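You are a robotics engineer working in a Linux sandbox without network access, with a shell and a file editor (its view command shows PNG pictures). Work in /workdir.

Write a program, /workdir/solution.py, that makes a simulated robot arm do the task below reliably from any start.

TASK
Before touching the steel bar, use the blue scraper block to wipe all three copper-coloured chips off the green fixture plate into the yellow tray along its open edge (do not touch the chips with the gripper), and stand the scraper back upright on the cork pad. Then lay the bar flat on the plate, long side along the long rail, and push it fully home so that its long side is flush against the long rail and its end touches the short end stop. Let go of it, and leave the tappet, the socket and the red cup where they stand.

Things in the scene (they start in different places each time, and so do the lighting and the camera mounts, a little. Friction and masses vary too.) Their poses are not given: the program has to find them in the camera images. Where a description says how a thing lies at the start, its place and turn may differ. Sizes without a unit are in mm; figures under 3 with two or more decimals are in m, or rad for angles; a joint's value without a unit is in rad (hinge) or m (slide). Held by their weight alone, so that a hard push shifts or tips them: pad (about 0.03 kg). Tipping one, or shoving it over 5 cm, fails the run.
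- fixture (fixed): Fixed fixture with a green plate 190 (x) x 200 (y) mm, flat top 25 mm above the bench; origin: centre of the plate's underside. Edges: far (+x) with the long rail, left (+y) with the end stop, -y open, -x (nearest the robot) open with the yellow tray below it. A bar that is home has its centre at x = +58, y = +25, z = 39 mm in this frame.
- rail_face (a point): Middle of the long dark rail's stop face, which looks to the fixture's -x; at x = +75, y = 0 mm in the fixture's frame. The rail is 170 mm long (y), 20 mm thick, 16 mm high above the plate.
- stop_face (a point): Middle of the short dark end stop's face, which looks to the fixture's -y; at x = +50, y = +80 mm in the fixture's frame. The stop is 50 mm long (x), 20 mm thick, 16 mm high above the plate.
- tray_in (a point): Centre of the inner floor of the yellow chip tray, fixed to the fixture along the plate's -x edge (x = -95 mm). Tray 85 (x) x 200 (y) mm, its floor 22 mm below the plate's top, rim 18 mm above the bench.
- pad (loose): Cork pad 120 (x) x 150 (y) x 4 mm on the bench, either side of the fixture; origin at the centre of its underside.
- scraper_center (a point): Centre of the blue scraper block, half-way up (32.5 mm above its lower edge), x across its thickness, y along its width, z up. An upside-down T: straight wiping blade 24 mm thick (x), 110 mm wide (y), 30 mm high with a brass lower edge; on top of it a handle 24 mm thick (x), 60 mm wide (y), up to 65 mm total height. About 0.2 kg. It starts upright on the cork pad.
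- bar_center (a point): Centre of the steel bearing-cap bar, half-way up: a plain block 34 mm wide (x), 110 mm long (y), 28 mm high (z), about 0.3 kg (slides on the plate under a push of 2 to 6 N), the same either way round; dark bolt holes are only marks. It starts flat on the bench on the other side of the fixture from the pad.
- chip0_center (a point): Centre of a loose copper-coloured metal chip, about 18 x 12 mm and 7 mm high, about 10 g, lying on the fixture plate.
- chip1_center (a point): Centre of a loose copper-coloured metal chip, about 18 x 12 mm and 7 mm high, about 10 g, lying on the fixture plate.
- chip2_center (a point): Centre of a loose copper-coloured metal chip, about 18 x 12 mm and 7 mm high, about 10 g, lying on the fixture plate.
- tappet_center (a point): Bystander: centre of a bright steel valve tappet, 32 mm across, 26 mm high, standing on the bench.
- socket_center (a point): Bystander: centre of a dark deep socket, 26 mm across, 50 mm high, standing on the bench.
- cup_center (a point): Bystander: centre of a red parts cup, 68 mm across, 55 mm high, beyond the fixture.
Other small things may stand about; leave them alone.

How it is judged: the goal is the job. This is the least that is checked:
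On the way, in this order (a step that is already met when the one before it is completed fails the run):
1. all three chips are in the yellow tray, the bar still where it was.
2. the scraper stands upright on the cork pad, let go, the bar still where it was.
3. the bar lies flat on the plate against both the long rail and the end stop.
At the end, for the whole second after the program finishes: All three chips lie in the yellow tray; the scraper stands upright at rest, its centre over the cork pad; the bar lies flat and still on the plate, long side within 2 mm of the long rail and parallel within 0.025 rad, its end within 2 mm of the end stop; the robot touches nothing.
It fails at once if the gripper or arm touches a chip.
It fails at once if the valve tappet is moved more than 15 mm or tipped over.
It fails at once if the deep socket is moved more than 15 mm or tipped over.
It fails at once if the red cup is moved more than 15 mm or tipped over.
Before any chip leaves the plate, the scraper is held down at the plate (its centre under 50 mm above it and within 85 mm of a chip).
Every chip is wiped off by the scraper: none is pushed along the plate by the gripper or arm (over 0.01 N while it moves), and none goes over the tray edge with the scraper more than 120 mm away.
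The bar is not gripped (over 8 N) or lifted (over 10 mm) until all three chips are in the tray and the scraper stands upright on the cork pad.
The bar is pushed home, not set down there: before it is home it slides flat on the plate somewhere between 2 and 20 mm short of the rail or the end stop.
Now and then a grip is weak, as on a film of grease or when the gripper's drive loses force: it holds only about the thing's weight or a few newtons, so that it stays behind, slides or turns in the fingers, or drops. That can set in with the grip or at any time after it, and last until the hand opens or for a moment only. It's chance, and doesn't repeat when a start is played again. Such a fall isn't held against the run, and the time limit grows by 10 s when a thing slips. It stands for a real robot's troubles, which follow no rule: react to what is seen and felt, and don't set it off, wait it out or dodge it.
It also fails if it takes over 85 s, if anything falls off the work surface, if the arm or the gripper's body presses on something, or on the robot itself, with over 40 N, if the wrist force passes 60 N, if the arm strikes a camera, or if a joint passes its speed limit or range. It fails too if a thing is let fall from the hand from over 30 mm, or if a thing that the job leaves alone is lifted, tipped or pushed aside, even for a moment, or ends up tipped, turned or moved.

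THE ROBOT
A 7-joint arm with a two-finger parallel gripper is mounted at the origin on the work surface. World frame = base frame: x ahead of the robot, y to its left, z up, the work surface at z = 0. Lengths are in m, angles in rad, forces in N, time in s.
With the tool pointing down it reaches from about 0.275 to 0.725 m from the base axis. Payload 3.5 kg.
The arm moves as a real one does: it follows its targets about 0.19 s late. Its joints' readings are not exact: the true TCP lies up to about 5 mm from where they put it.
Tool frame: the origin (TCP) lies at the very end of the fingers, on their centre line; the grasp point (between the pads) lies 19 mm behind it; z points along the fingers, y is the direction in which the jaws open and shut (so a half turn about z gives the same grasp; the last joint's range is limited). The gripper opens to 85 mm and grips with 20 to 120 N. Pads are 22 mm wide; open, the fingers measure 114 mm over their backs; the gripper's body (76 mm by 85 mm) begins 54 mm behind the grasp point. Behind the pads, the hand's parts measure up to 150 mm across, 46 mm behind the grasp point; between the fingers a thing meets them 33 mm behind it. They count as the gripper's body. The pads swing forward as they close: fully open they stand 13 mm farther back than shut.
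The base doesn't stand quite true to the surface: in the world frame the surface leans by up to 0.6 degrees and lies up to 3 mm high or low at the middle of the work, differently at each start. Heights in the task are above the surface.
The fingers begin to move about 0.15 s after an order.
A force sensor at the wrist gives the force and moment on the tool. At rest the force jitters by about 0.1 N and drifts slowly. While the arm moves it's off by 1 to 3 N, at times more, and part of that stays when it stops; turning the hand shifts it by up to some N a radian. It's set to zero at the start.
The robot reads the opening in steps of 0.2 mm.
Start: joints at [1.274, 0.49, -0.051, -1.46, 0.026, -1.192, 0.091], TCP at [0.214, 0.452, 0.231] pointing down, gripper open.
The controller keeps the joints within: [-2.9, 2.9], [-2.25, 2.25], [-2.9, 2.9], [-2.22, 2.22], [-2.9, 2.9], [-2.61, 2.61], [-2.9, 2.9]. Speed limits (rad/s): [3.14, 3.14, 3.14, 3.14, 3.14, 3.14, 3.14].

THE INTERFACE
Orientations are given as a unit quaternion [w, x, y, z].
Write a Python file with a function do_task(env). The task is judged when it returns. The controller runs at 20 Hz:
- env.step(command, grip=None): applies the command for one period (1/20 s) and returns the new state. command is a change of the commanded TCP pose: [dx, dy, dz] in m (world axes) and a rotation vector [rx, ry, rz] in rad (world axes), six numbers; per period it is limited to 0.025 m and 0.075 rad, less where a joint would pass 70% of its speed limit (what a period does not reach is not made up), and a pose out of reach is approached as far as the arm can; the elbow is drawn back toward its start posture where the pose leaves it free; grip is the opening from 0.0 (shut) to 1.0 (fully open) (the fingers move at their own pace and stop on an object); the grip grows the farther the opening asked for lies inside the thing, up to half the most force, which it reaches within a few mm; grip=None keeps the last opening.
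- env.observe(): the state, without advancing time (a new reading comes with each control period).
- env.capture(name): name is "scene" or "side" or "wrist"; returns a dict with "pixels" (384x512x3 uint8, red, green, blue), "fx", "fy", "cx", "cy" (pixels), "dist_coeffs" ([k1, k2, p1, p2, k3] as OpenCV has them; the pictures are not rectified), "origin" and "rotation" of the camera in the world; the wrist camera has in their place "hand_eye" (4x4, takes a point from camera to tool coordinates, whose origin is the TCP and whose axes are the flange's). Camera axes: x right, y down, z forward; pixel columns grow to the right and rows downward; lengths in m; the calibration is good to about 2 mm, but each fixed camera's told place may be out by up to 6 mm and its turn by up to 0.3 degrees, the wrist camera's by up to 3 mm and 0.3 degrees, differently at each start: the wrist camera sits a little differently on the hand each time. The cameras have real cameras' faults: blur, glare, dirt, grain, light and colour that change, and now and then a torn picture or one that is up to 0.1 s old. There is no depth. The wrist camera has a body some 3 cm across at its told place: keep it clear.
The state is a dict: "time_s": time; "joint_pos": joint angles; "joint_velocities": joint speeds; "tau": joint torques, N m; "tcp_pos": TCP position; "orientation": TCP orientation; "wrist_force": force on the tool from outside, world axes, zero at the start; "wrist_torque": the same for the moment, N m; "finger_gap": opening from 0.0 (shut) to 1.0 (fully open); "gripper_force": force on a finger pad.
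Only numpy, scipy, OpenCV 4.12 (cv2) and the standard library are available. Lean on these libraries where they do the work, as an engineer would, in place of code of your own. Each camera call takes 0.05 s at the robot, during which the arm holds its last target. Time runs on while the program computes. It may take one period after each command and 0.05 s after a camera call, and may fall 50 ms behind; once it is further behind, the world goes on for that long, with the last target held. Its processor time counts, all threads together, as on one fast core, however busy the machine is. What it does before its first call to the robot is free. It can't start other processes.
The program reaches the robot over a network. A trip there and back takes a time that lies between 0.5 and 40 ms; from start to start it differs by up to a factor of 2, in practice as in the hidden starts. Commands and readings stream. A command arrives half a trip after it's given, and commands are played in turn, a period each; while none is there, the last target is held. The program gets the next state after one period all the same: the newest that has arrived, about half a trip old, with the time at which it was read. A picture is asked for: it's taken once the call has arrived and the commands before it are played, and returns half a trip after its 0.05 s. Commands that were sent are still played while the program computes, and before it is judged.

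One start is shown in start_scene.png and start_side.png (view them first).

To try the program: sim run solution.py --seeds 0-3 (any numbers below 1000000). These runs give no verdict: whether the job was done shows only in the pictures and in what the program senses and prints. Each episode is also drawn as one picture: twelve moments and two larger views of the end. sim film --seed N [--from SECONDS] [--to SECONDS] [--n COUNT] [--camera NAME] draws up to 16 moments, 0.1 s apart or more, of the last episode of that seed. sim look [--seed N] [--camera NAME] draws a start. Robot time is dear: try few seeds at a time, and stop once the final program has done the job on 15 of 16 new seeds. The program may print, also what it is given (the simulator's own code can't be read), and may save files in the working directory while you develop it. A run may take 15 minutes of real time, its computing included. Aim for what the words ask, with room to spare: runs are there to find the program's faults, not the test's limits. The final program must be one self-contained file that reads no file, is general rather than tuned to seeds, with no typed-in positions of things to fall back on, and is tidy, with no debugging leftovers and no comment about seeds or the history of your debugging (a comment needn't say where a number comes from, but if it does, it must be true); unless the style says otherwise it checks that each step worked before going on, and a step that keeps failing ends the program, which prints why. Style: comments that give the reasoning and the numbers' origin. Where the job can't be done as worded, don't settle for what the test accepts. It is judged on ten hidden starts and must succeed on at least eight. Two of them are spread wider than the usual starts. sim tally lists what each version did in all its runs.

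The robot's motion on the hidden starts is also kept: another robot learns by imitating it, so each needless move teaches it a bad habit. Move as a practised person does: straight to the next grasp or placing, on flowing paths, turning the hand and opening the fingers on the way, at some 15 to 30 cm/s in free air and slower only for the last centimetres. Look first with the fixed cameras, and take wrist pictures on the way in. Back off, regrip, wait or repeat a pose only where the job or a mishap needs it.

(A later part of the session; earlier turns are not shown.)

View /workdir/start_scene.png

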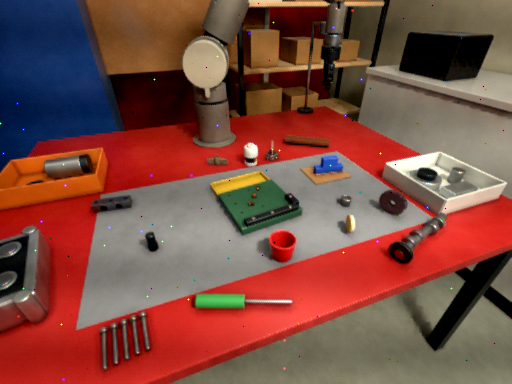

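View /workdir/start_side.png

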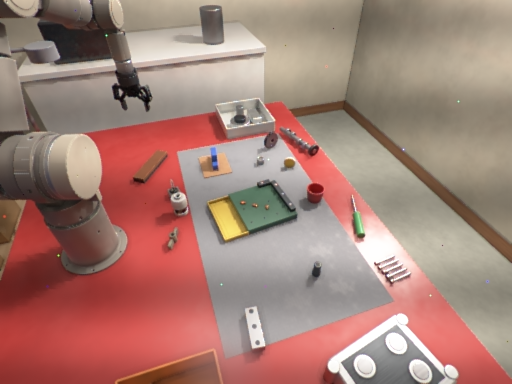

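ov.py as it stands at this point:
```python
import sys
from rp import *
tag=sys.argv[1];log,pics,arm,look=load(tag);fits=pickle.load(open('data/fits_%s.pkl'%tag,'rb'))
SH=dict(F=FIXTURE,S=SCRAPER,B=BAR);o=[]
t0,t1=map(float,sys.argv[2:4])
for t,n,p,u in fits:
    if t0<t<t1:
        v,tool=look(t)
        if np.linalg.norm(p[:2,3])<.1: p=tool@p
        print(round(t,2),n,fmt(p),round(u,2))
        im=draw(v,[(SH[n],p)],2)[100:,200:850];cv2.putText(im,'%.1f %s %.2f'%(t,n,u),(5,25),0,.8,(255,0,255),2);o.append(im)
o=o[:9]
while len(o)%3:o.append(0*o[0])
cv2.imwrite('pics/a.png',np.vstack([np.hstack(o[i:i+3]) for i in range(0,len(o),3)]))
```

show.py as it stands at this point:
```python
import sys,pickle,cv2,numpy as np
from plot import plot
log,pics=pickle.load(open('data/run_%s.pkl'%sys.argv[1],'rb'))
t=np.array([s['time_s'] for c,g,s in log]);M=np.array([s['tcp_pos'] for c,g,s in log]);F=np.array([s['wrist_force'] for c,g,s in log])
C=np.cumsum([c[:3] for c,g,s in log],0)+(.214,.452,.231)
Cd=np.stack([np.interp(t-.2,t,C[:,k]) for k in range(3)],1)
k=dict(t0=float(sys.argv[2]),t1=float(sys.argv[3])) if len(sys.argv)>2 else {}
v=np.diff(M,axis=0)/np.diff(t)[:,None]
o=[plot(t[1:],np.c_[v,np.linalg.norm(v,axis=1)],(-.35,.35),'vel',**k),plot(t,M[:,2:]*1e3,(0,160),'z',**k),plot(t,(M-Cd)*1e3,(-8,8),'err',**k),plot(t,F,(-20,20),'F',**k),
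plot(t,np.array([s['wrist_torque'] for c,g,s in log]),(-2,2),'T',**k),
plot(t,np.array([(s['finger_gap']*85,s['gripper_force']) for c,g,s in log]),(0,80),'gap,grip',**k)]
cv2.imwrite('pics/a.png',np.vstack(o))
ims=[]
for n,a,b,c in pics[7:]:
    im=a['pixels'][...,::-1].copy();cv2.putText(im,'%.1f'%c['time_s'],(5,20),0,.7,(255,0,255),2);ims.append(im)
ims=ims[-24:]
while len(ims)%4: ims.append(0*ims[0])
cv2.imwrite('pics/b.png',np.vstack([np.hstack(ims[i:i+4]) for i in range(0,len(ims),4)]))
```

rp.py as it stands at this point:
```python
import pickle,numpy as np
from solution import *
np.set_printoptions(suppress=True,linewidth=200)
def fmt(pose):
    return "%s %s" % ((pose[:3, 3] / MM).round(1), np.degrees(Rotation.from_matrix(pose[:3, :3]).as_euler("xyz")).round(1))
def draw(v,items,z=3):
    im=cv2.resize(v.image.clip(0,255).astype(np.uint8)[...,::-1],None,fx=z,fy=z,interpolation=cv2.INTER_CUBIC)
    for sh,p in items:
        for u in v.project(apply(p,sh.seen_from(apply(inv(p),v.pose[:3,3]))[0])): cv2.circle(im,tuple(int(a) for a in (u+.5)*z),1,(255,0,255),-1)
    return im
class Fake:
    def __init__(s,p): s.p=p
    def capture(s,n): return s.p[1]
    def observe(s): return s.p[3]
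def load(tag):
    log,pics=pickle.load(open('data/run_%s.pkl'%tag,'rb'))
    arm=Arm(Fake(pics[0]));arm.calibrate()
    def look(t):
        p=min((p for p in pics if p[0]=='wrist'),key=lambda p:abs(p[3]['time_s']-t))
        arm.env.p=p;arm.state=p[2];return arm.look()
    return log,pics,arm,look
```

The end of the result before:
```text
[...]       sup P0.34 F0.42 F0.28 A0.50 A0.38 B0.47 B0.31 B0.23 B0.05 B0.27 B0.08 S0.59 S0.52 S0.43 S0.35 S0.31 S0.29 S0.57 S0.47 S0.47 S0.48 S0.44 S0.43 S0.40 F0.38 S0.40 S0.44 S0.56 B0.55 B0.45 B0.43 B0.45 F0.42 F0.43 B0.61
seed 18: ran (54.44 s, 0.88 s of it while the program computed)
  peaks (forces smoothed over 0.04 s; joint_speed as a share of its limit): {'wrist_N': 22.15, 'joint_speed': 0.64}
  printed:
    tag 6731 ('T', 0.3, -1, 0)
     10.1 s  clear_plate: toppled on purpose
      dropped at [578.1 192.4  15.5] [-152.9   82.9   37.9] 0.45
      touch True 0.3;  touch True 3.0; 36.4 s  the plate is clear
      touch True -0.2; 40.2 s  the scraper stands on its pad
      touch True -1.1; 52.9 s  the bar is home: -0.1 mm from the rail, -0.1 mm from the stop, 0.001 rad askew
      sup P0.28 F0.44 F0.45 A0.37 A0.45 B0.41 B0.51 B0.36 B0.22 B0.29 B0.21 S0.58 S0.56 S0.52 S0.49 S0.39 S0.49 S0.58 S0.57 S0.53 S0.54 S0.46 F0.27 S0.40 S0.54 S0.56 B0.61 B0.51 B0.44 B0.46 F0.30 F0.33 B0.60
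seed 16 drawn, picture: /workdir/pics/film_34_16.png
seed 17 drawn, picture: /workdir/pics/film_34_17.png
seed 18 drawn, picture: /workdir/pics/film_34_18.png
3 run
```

```bash
cd /workdir; python3 ov.py 6728 1 11; cp pics/a.png pics/c.png; python3 show.py 6728 24 37; python3 - <<'E'
from rp import *
for t,n,p,u in pickle.load(open('data/fits_6728.pkl','rb'))[:5]: print(n,fmt(p),u)
for tag in('6729','6731'):
    log,pics=pickle.load(open('data/run_%s.pkl'%tag,'rb'))
    for c,g,s in log[240:560:12]: print(round(s['time_s'],1),s['joint_pos'].round(2),np.abs(s['joint_velocities']).max().round(1),s['wrist_force'].round())
    print()
E
```

View /workdir/pics/c.png

View /workdir/pics/a.png

```bash
cd /workdir; sim film --seed 18 --from 13 --to 27 --n 16 --camera scene
```

```text
4.88 S [ 404.7 -380.6  -31.5] [ 0.   0.  15.1] 0.33
5.9 S [ 403.5 -377.6  -26.4] [-0.   0.  13.4] 0.18
5.97 S [ 403.3 -376.2  -26.1] [-0.   0.  13.6] 0.18
10.01 S [ 404.2 -378.4    9.1] [-0.  0. 15.] 0.35
10.97 S [ 408.1 -390.5    4. ] [ 0.   0.  15.4] 0.48
P [-3.2 -1.  -2.6] [-0. -0.  0.] 0.4012924377889533
F [ 555.6 -105.5   -0. ] [-0.   0.  -5.2] 0.356400119028374
F [ 550.3 -110.3    0. ] [ 0.   0.  -4.3] 0.4340699602209447
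A [ 415.2 -385.8    4. ] [ 0.   0.  13.9] 0.5053885896946161
A [ 409.  -393.2    4. ] [-0.   0.  14.5] 0.4270180984678569
13.6 [ 0.74  1.45  0.82  0.77 -1.14 -2.2  -1.11] 1.4 [-0. -1.  0.]
14.2 [ 0.64  1.4   0.83  0.46 -1.02 -2.17 -0.27] 1.4 [0. 0. 0.]
14.8 [ 0.54  1.35  0.78  0.21 -0.83 -2.11  0.33] 0.2 [0. 0. 1.]
15.5 [ 0.62  1.55  0.68  0.44 -0.76 -2.12  0.24] 0.3 [1. 0. 0.]
16.1 [ 0.65  1.66  0.64  0.54 -0.71 -2.09  0.22] 0.1 [ 1. -0. -0.]
16.8 [ 0.64  1.66  0.6   0.52 -0.67 -2.09  0.22] 0.1 [ 0. -0.  1.]
17.4 [ 0.64  1.66  0.57  0.52 -0.64 -2.11  0.23] 0.1 [ 0. -0. -3.]
17.9 [ 0.62  1.52  0.53  0.48 -0.61 -2.2   0.28] 0.3 [ 0.  1. -1.]
18.6 [ 0.69  1.53  0.65  0.67 -0.64 -2.3   0.72] 0.9 [ 0. -0. -2.]
19.1 [ 0.8   1.55  0.77  0.92 -0.73 -2.34  1.12] 0.2 [ 1. -0. -1.]
19.8 [ 0.97  1.65  0.61  0.97 -0.88 -2.25  1.19] 0.5 [ 0. -0. -2.]
20.4 [ 1.18  1.92  0.34  0.86 -1.16 -2.08  1.41] 0.5 [ 1. -0. -1.]
20.9 [ 1.22  2.05  0.22  0.7  -1.3  -2.03  1.59] 0.0 [ 0. -0. -1.]
21.6 [ 1.22  2.07  0.22  0.68 -1.29 -2.02  1.62] 0.1 [ 1. -0. -1.]
22.1 [ 1.22  2.09  0.23  0.66 -1.28 -2.01  1.65] 0.0 [ 1. -0. -1.]
22.8 [ 1.22  2.09  0.23  0.67 -1.28 -2.01  1.65] 0.0 [ 0. -0.  0.]
23.4 [ 1.24  2.06  0.22  0.64 -1.28 -2.04  1.66] 0.2 [ 0. -0.  0.]
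23.9 [ 1.27  1.97  0.21  0.61 -1.23 -2.1   1.65] 0.4 [-0. -0. -1.]
24.6 [ 1.17  1.74  0.4   0.86 -1.04 -2.19  1.38] 0.5 [-0. -1.  1.]
25.1 [ 1.01  1.54  0.59  0.91 -0.87 -2.32  1.27] 0.1 [ 1. -0.  0.]
25.8 [ 0.99  1.54  0.59  0.91 -0.84 -2.33  1.17] 0.6 [-0.  0. -0.]
26.4 [ 0.97  1.6   0.51  0.95 -0.75 -2.35  0.6 ] 1.1 [0. 0. 0.]
27.0 [ 0.94  1.66  0.44  1.   -0.67 -2.37 -0.04] 1.0 [0. 0. 1.]
27.7 [ 0.95  1.71  0.47  1.03 -0.68 -2.34 -0.31] 0.1 [0. 0. 1.]
28.3 [ 0.98  1.79  0.55  1.06 -0.72 -2.24 -0.33] 0.1 [-0.  0. -0.]
28.9 [ 0.99  1.79  0.59  1.06 -0.76 -2.22 -0.35] 0.1 [ 0. -0.  0.]
29.6 [ 0.99  1.77  0.61  1.04 -0.79 -2.21 -0.36] 0.1 [ 0.  0. -2.]

13.8 [ 0.39  0.79 -0.05 -1.14  0.06 -1.19 -1.31] 0.4 [-0. -0.  0.]
14.3 [ 0.47  0.68 -0.2  -1.44  0.26 -0.89 -0.9 ] 0.8 [-1.  0.  1.]
14.9 [ 0.66  0.62 -0.37 -1.72  0.47 -0.55 -0.42] 0.8 [ 0.  0. -1.]
15.6 [ 0.72  0.66 -0.38 -1.82  0.54 -0.36 -0.2 ] 0.2 [ 1.  0. -0.]
16.2 [ 0.62  0.78 -0.25 -1.8   0.54 -0.23 -0.2 ] 0.2 [ 0.  0. -0.]
16.9 [ 0.58  0.84 -0.18 -1.79  0.51 -0.17 -0.19] 0.0 [ 0. -0. -0.]
17.5 [ 0.57  0.84 -0.18 -1.79  0.48 -0.16 -0.16] 0.0 [-4.  1. 17.]
18.1 [ 0.63  0.74 -0.25 -1.77  0.42 -0.29 -0.08] 0.4 [ 1.  1. -1.]
18.7 [ 0.55  0.63 -0.18 -1.75  0.32 -0.42 -0.22] 0.9 [ 1. -0. -2.]
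19.3 [ 0.26  0.6   0.15 -1.66  0.2  -0.63 -0.81] 0.9 [ 1. -0. -3.]
19.9 [ 0.15  0.71  0.37 -1.42  0.04 -0.95 -1.29] 0.7 [-0. -1. -2.]
20.5 [ 0.17  0.8   0.44 -1.25 -0.07 -1.15 -1.53] 0.2 [-0.  0. -2.]
21.1 [ 0.57  0.85  0.18 -1.25 -0.37 -1.12 -1.19] 0.9 [-0. -0. -2.]
21.7 [ 0.95  1.22 -0.04 -1.04 -0.73 -1.4  -0.81] 0.7 [ 0. -0. -2.]
22.3 [ 1.01  1.39 -0.09 -0.89 -0.81 -1.54 -0.76] 0.0 [ 0. -1. -2.]
22.9 [ 1.01  1.44 -0.1  -0.86 -0.8  -1.53 -0.75] 0.1 [ 0. -0. -2.]
23.5 [ 1.02  1.47 -0.11 -0.84 -0.79 -1.52 -0.75] 0.0 [ 0. -0. -2.]
24.1 [ 1.02  1.48 -0.12 -0.83 -0.78 -1.52 -0.75] 0.0 [-0. -1.  0.]
24.7 [ 1.03  1.48 -0.13 -0.82 -0.77 -1.53 -0.76] 0.1 [ 0. -1.  0.]
25.3 [ 1.07  1.46 -0.1  -0.71 -0.76 -1.66 -0.82] 0.1 [0. 0. 0.]
25.9 [ 0.96  1.11 -0.1  -1.01 -0.54 -1.36 -0.95] 0.8 [ 0. -1.  0.]
26.5 [ 0.54  0.81  0.08 -1.12 -0.17 -1.24 -1.39] 0.5 [ 0. -0. -0.]
27.2 [ 0.47  0.79  0.13 -1.1  -0.1  -1.26 -1.46] 0.2 [-0. -0. -0.]
27.8 [ 0.52  0.82  0.05 -1.08 -0.04 -1.24 -1.04] 1.0 [ 0. -0.  0.]
28.4 [ 0.58  0.87 -0.05 -1.05  0.04 -1.23 -0.42] 1.0 [-0.  0. -0.]
29.0 [ 0.61  0.9  -0.1  -1.05  0.08 -1.2   0.02] 0.2 [0. 0. 0.]
29.7 [ 0.6   0.95 -0.06 -1.12  0.06 -1.07  0.05] 0.2 [0. 0. 0.]
```

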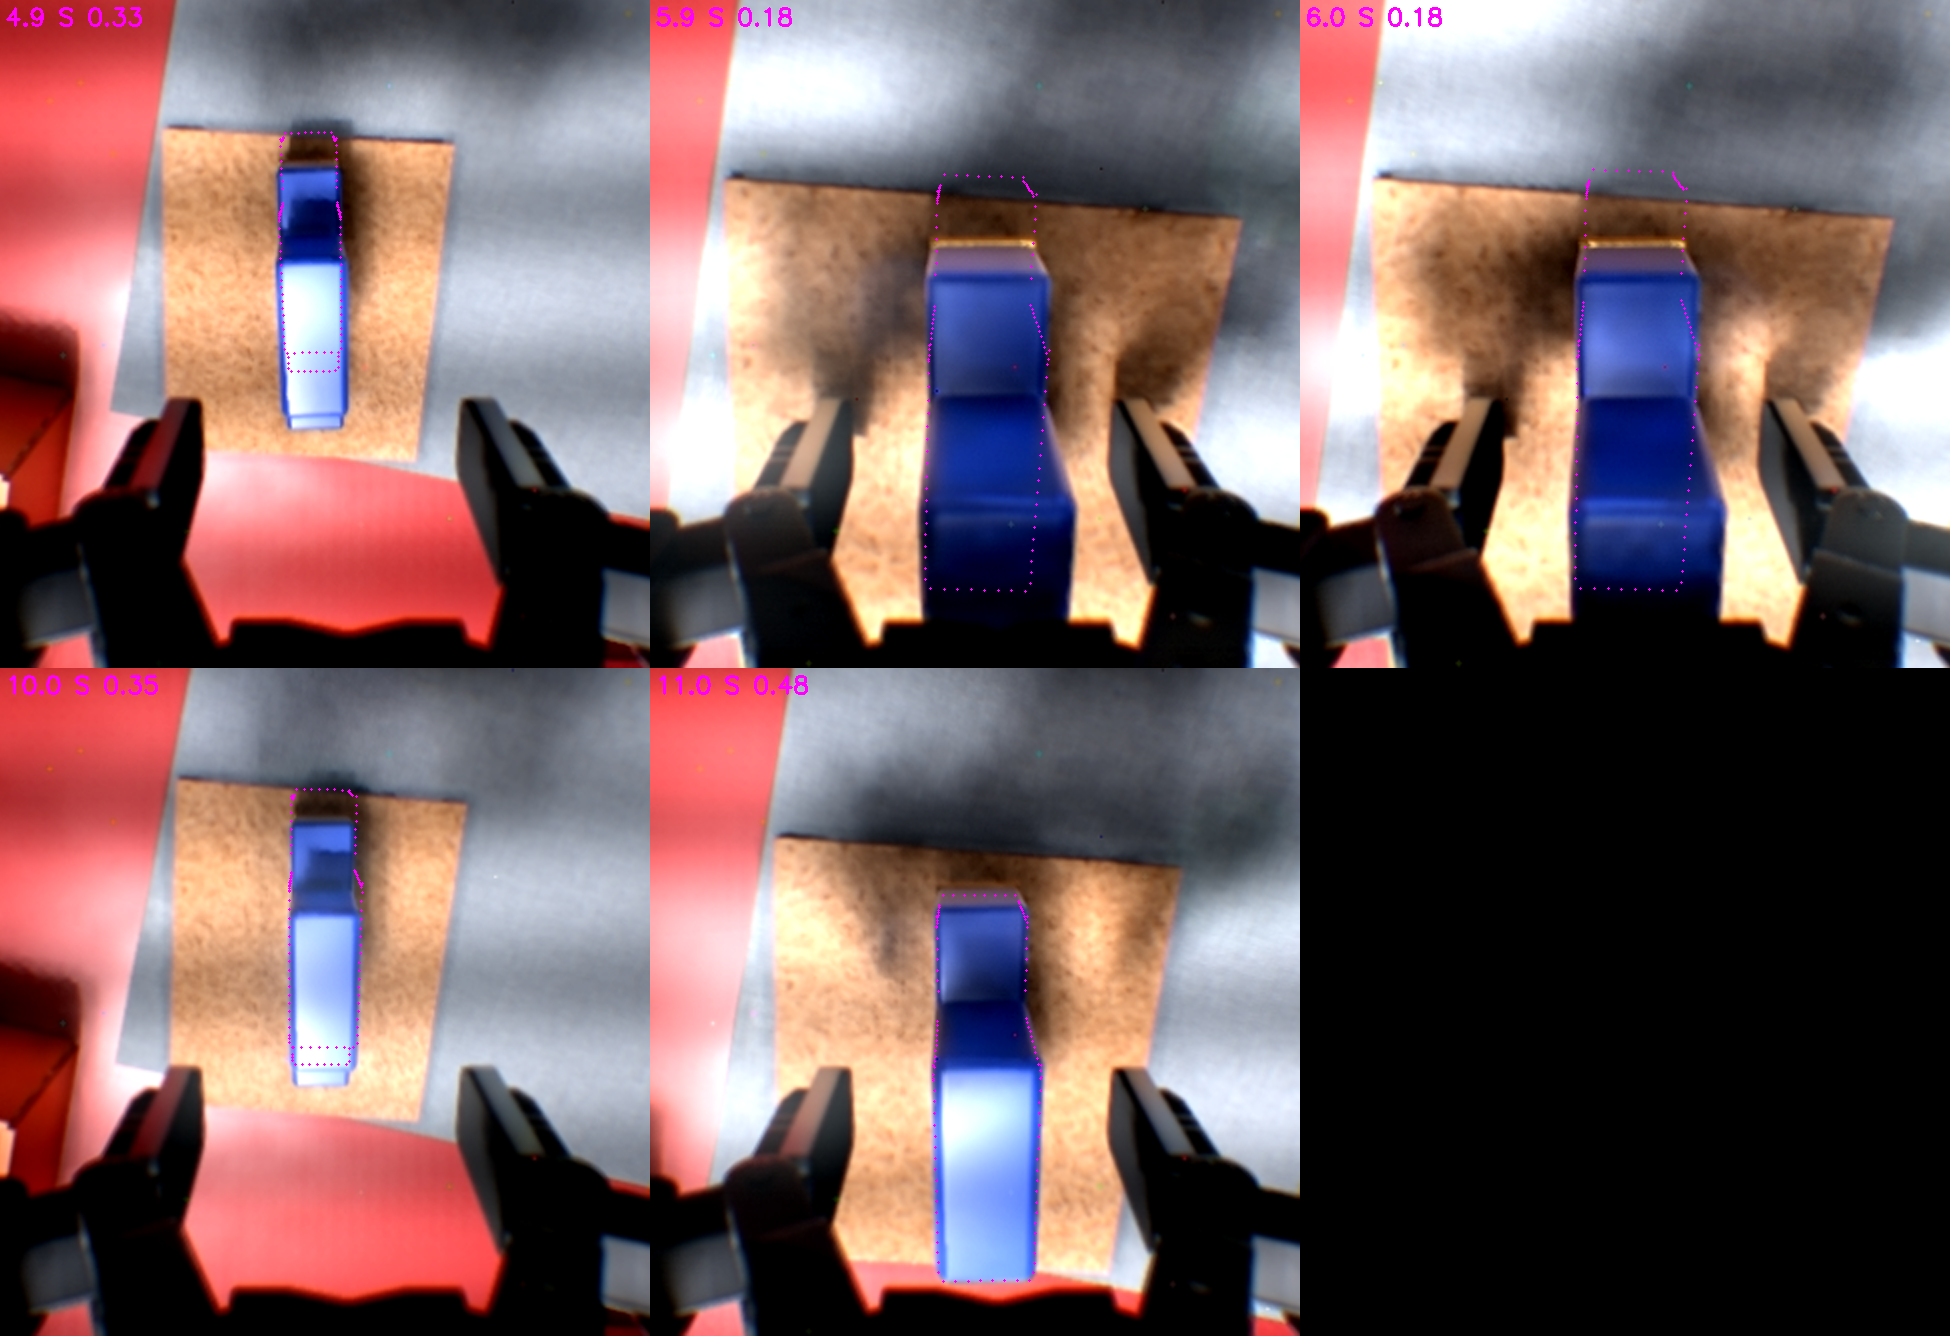

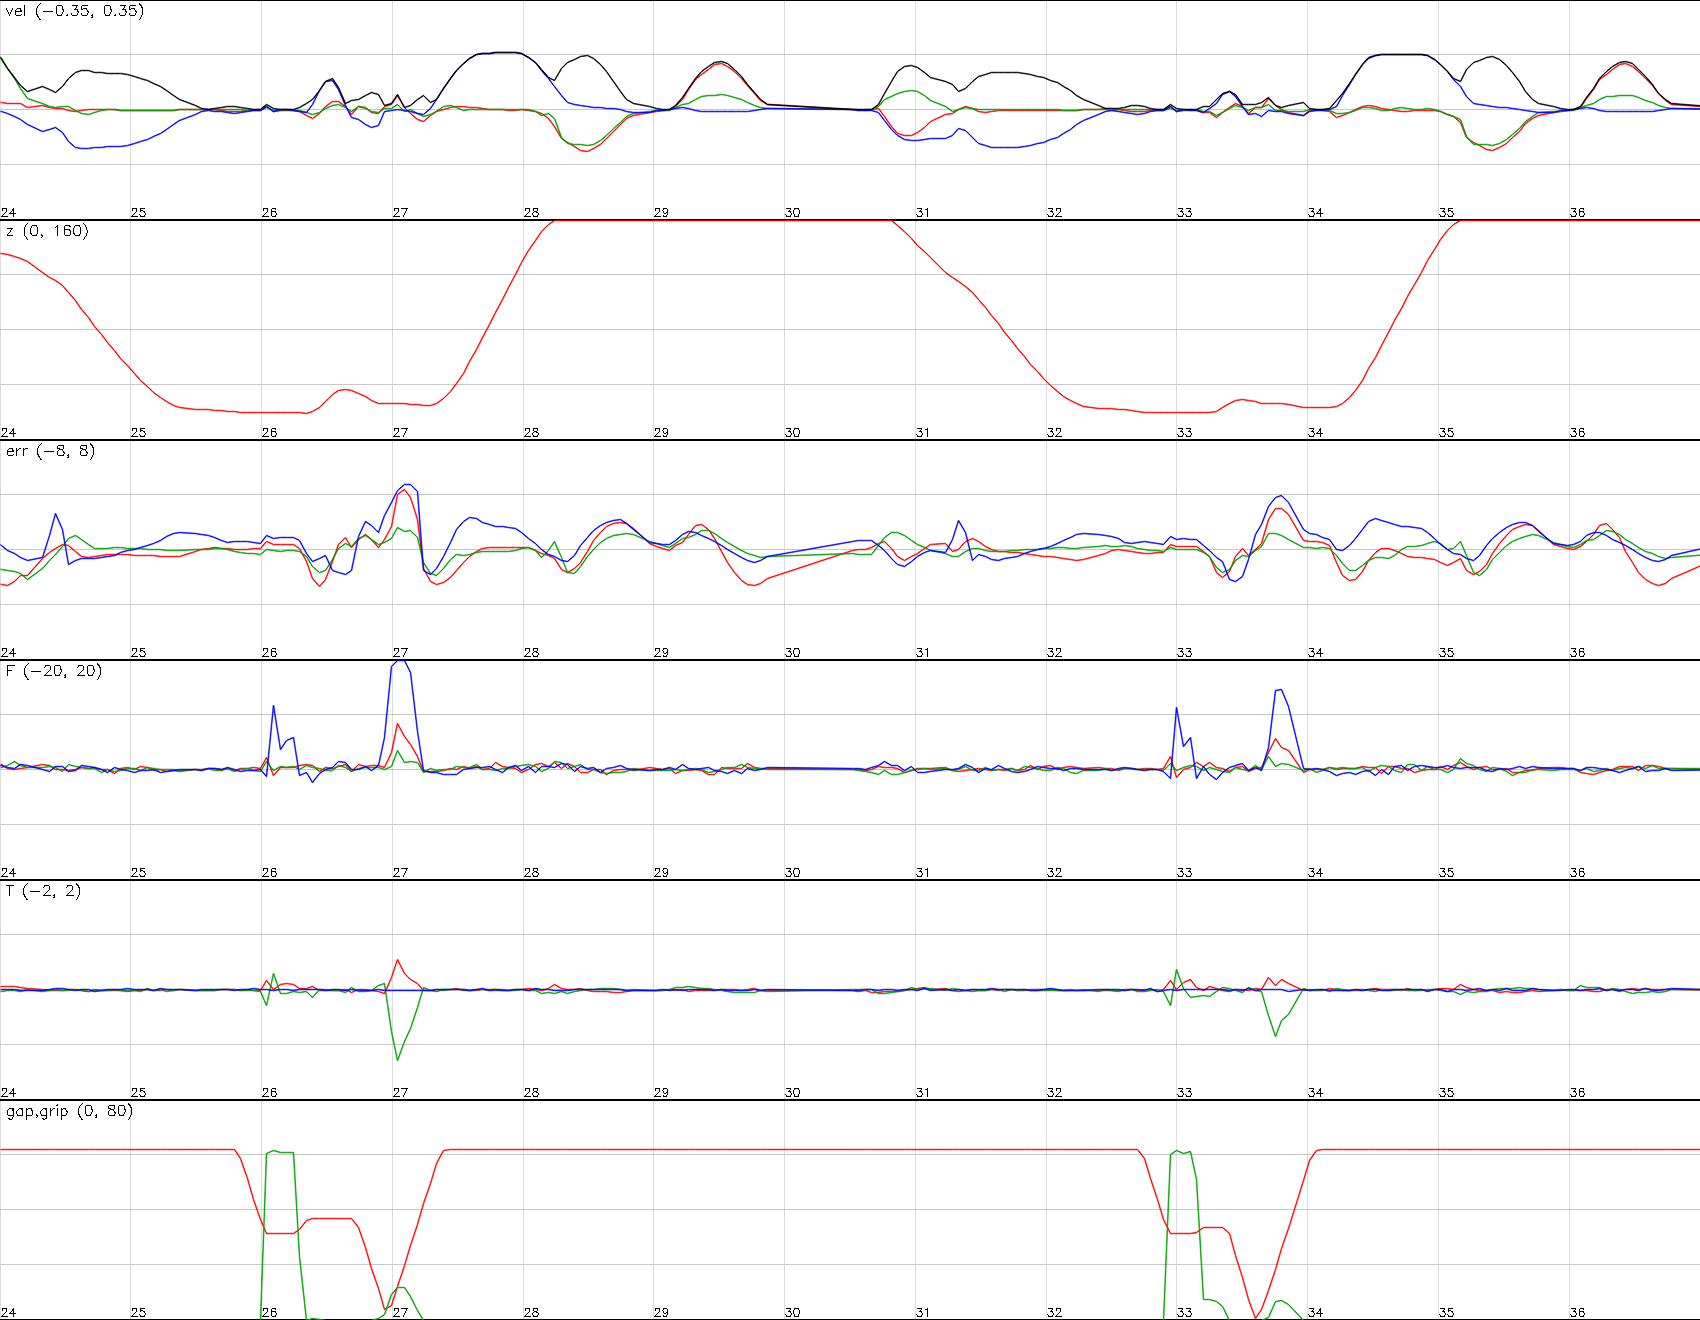

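```text
picture: /workdir/pics/part_0_18.png
```

View /workdir/pics/part_0_18.png

```bash
cd /workdir; python3 - <<'E'
from rp import *
from scipy.optimize import least_squares
S=[s for tag in('6729','6731','6728') for c,g,s in pickle.load(open('data/run_%s.pkl'%tag,'rb'))[0][::5]]
P=np.array([s['tcp_pos'] for s in S]);Z=np.array([quat_pose(s['tcp_pos'],s['orientation'])[:3,2] for s in S]);q=np.array([s['joint_pos'][3] for s in S])
def d(z): return np.linalg.norm(P-Z*z[0]-[0,0,z[1]],axis=1)
r=least_squares(lambda z:d(z)-np.sqrt(z[2]**2+z[3]**2+2*z[2]*z[3]*np.cos(q+z[4])),[.33,.36,.42,.38,0]);print(r.x,r.fun.std(),d(r.x).max())
z=r.x
for R_,h in((.70,.09),(.725,.05),(.725,.135),(.75,.1)): print(R_,h,np.hypot(R_,h+z[0]-z[1]))
log=pickle.load(open('data/run_6729.pkl','rb'))[0]
for c,g,s in log[100:250:6]: print(round(s['time_s'],1),s['joint_pos'].round(2),s['tcp_pos'].round(2))
E
```

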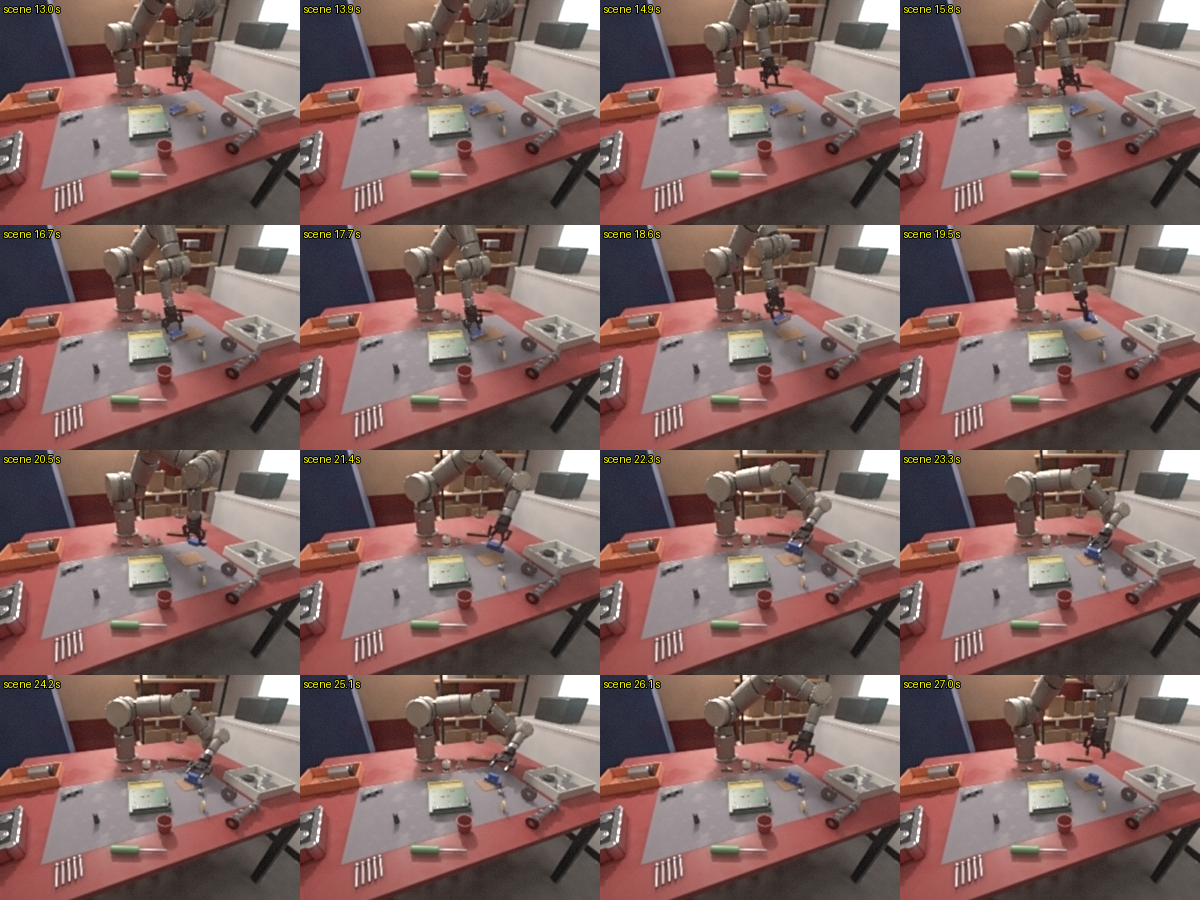

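```text
[0.25656839 0.19570402 0.36294264 0.36294801 0.14739844] 0.014220644762566098 0.7472726798546319
0.7 0.09 0.7160726635449701
0.725 0.05 0.733427508020299
0.725 0.135 0.7509912470703973
0.75 0.1 0.7670575903837134
6.2 [ 0.24  1.25  1.05 -0.42 -0.69 -2.11 -0.98] [0.53 0.28 0.09]
6.5 [ 0.2   1.24  1.11 -0.5  -0.72 -2.09 -0.94] [0.53 0.28 0.08]
6.8 [ 0.19  1.26  1.1  -0.54 -0.72 -2.05 -0.94] [0.53 0.28 0.06]
7.1 [ 0.19  1.29  1.09 -0.55 -0.72 -2.02 -0.94] [0.53 0.28 0.05]
7.4 [ 0.19  1.29  1.09 -0.55 -0.72 -2.01 -0.95] [0.53 0.28 0.04]
7.7 [ 0.19  1.29  1.08 -0.55 -0.72 -2.01 -0.95] [0.53 0.28 0.04]
8.0 [ 0.19  1.29  1.08 -0.54 -0.72 -2.01 -0.95] [0.53 0.28 0.04]
8.3 [ 0.19  1.29  1.08 -0.54 -0.72 -2.01 -0.95] [0.53 0.28 0.04]
8.6 [ 0.19  1.3   1.15 -0.51 -0.79 -2.06 -0.95] [0.53 0.28 0.05]
8.9 [ 0.11  1.37  1.62 -0.51 -1.21 -2.22 -0.93] [0.54 0.28 0.06]
9.2 [ 0.07  1.4   1.85 -0.52 -1.4  -2.3  -0.93] [0.55 0.28 0.08]
9.5 [ 0.06  1.38  1.86 -0.53 -1.41 -2.32 -0.92] [0.55 0.28 0.09]
9.8 [ 0.06  1.38  1.86 -0.53 -1.41 -2.32 -0.92] [0.55 0.28 0.09]
10.1 [ 0.06  1.35  1.88 -0.53 -1.4  -2.35 -0.91] [0.55 0.28 0.12]
10.4 [ 0.16  1.26  1.65 -0.36 -1.25 -2.34 -1.01] [0.54 0.27 0.14]
10.7 [ 0.49  1.28  1.32  0.26 -1.33 -2.31 -1.42] [0.52 0.27 0.15]
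11.0 [ 0.8   1.37  1.09  0.86 -1.44 -2.24 -1.77] [0.47 0.26 0.15]
11.3 [ 0.89  1.43  0.99  1.06 -1.43 -2.23 -1.86] [0.45 0.25 0.15]
11.7 [ 0.89  1.45  0.93  1.08 -1.38 -2.25 -1.86] [0.45 0.25 0.15]
12.0 [ 0.83  1.45  0.89  1.02 -1.31 -2.23 -1.82] [0.49 0.23 0.16]
12.3 [ 0.79  1.44  0.86  0.97 -1.24 -2.21 -1.78] [0.52 0.23 0.17]
12.9 [ 0.78  1.46  0.82  0.97 -1.2  -2.23 -1.76] [0.52 0.23 0.17]
13.2 [ 0.77  1.46  0.81  0.93 -1.18 -2.23 -1.61] [0.52 0.23 0.16]
13.5 [ 0.75  1.45  0.81  0.82 -1.15 -2.21 -1.25] [0.54 0.24 0.16]
13.8 [ 0.71  1.43  0.82  0.68 -1.11 -2.19 -0.84] [0.55 0.25 0.15]
```

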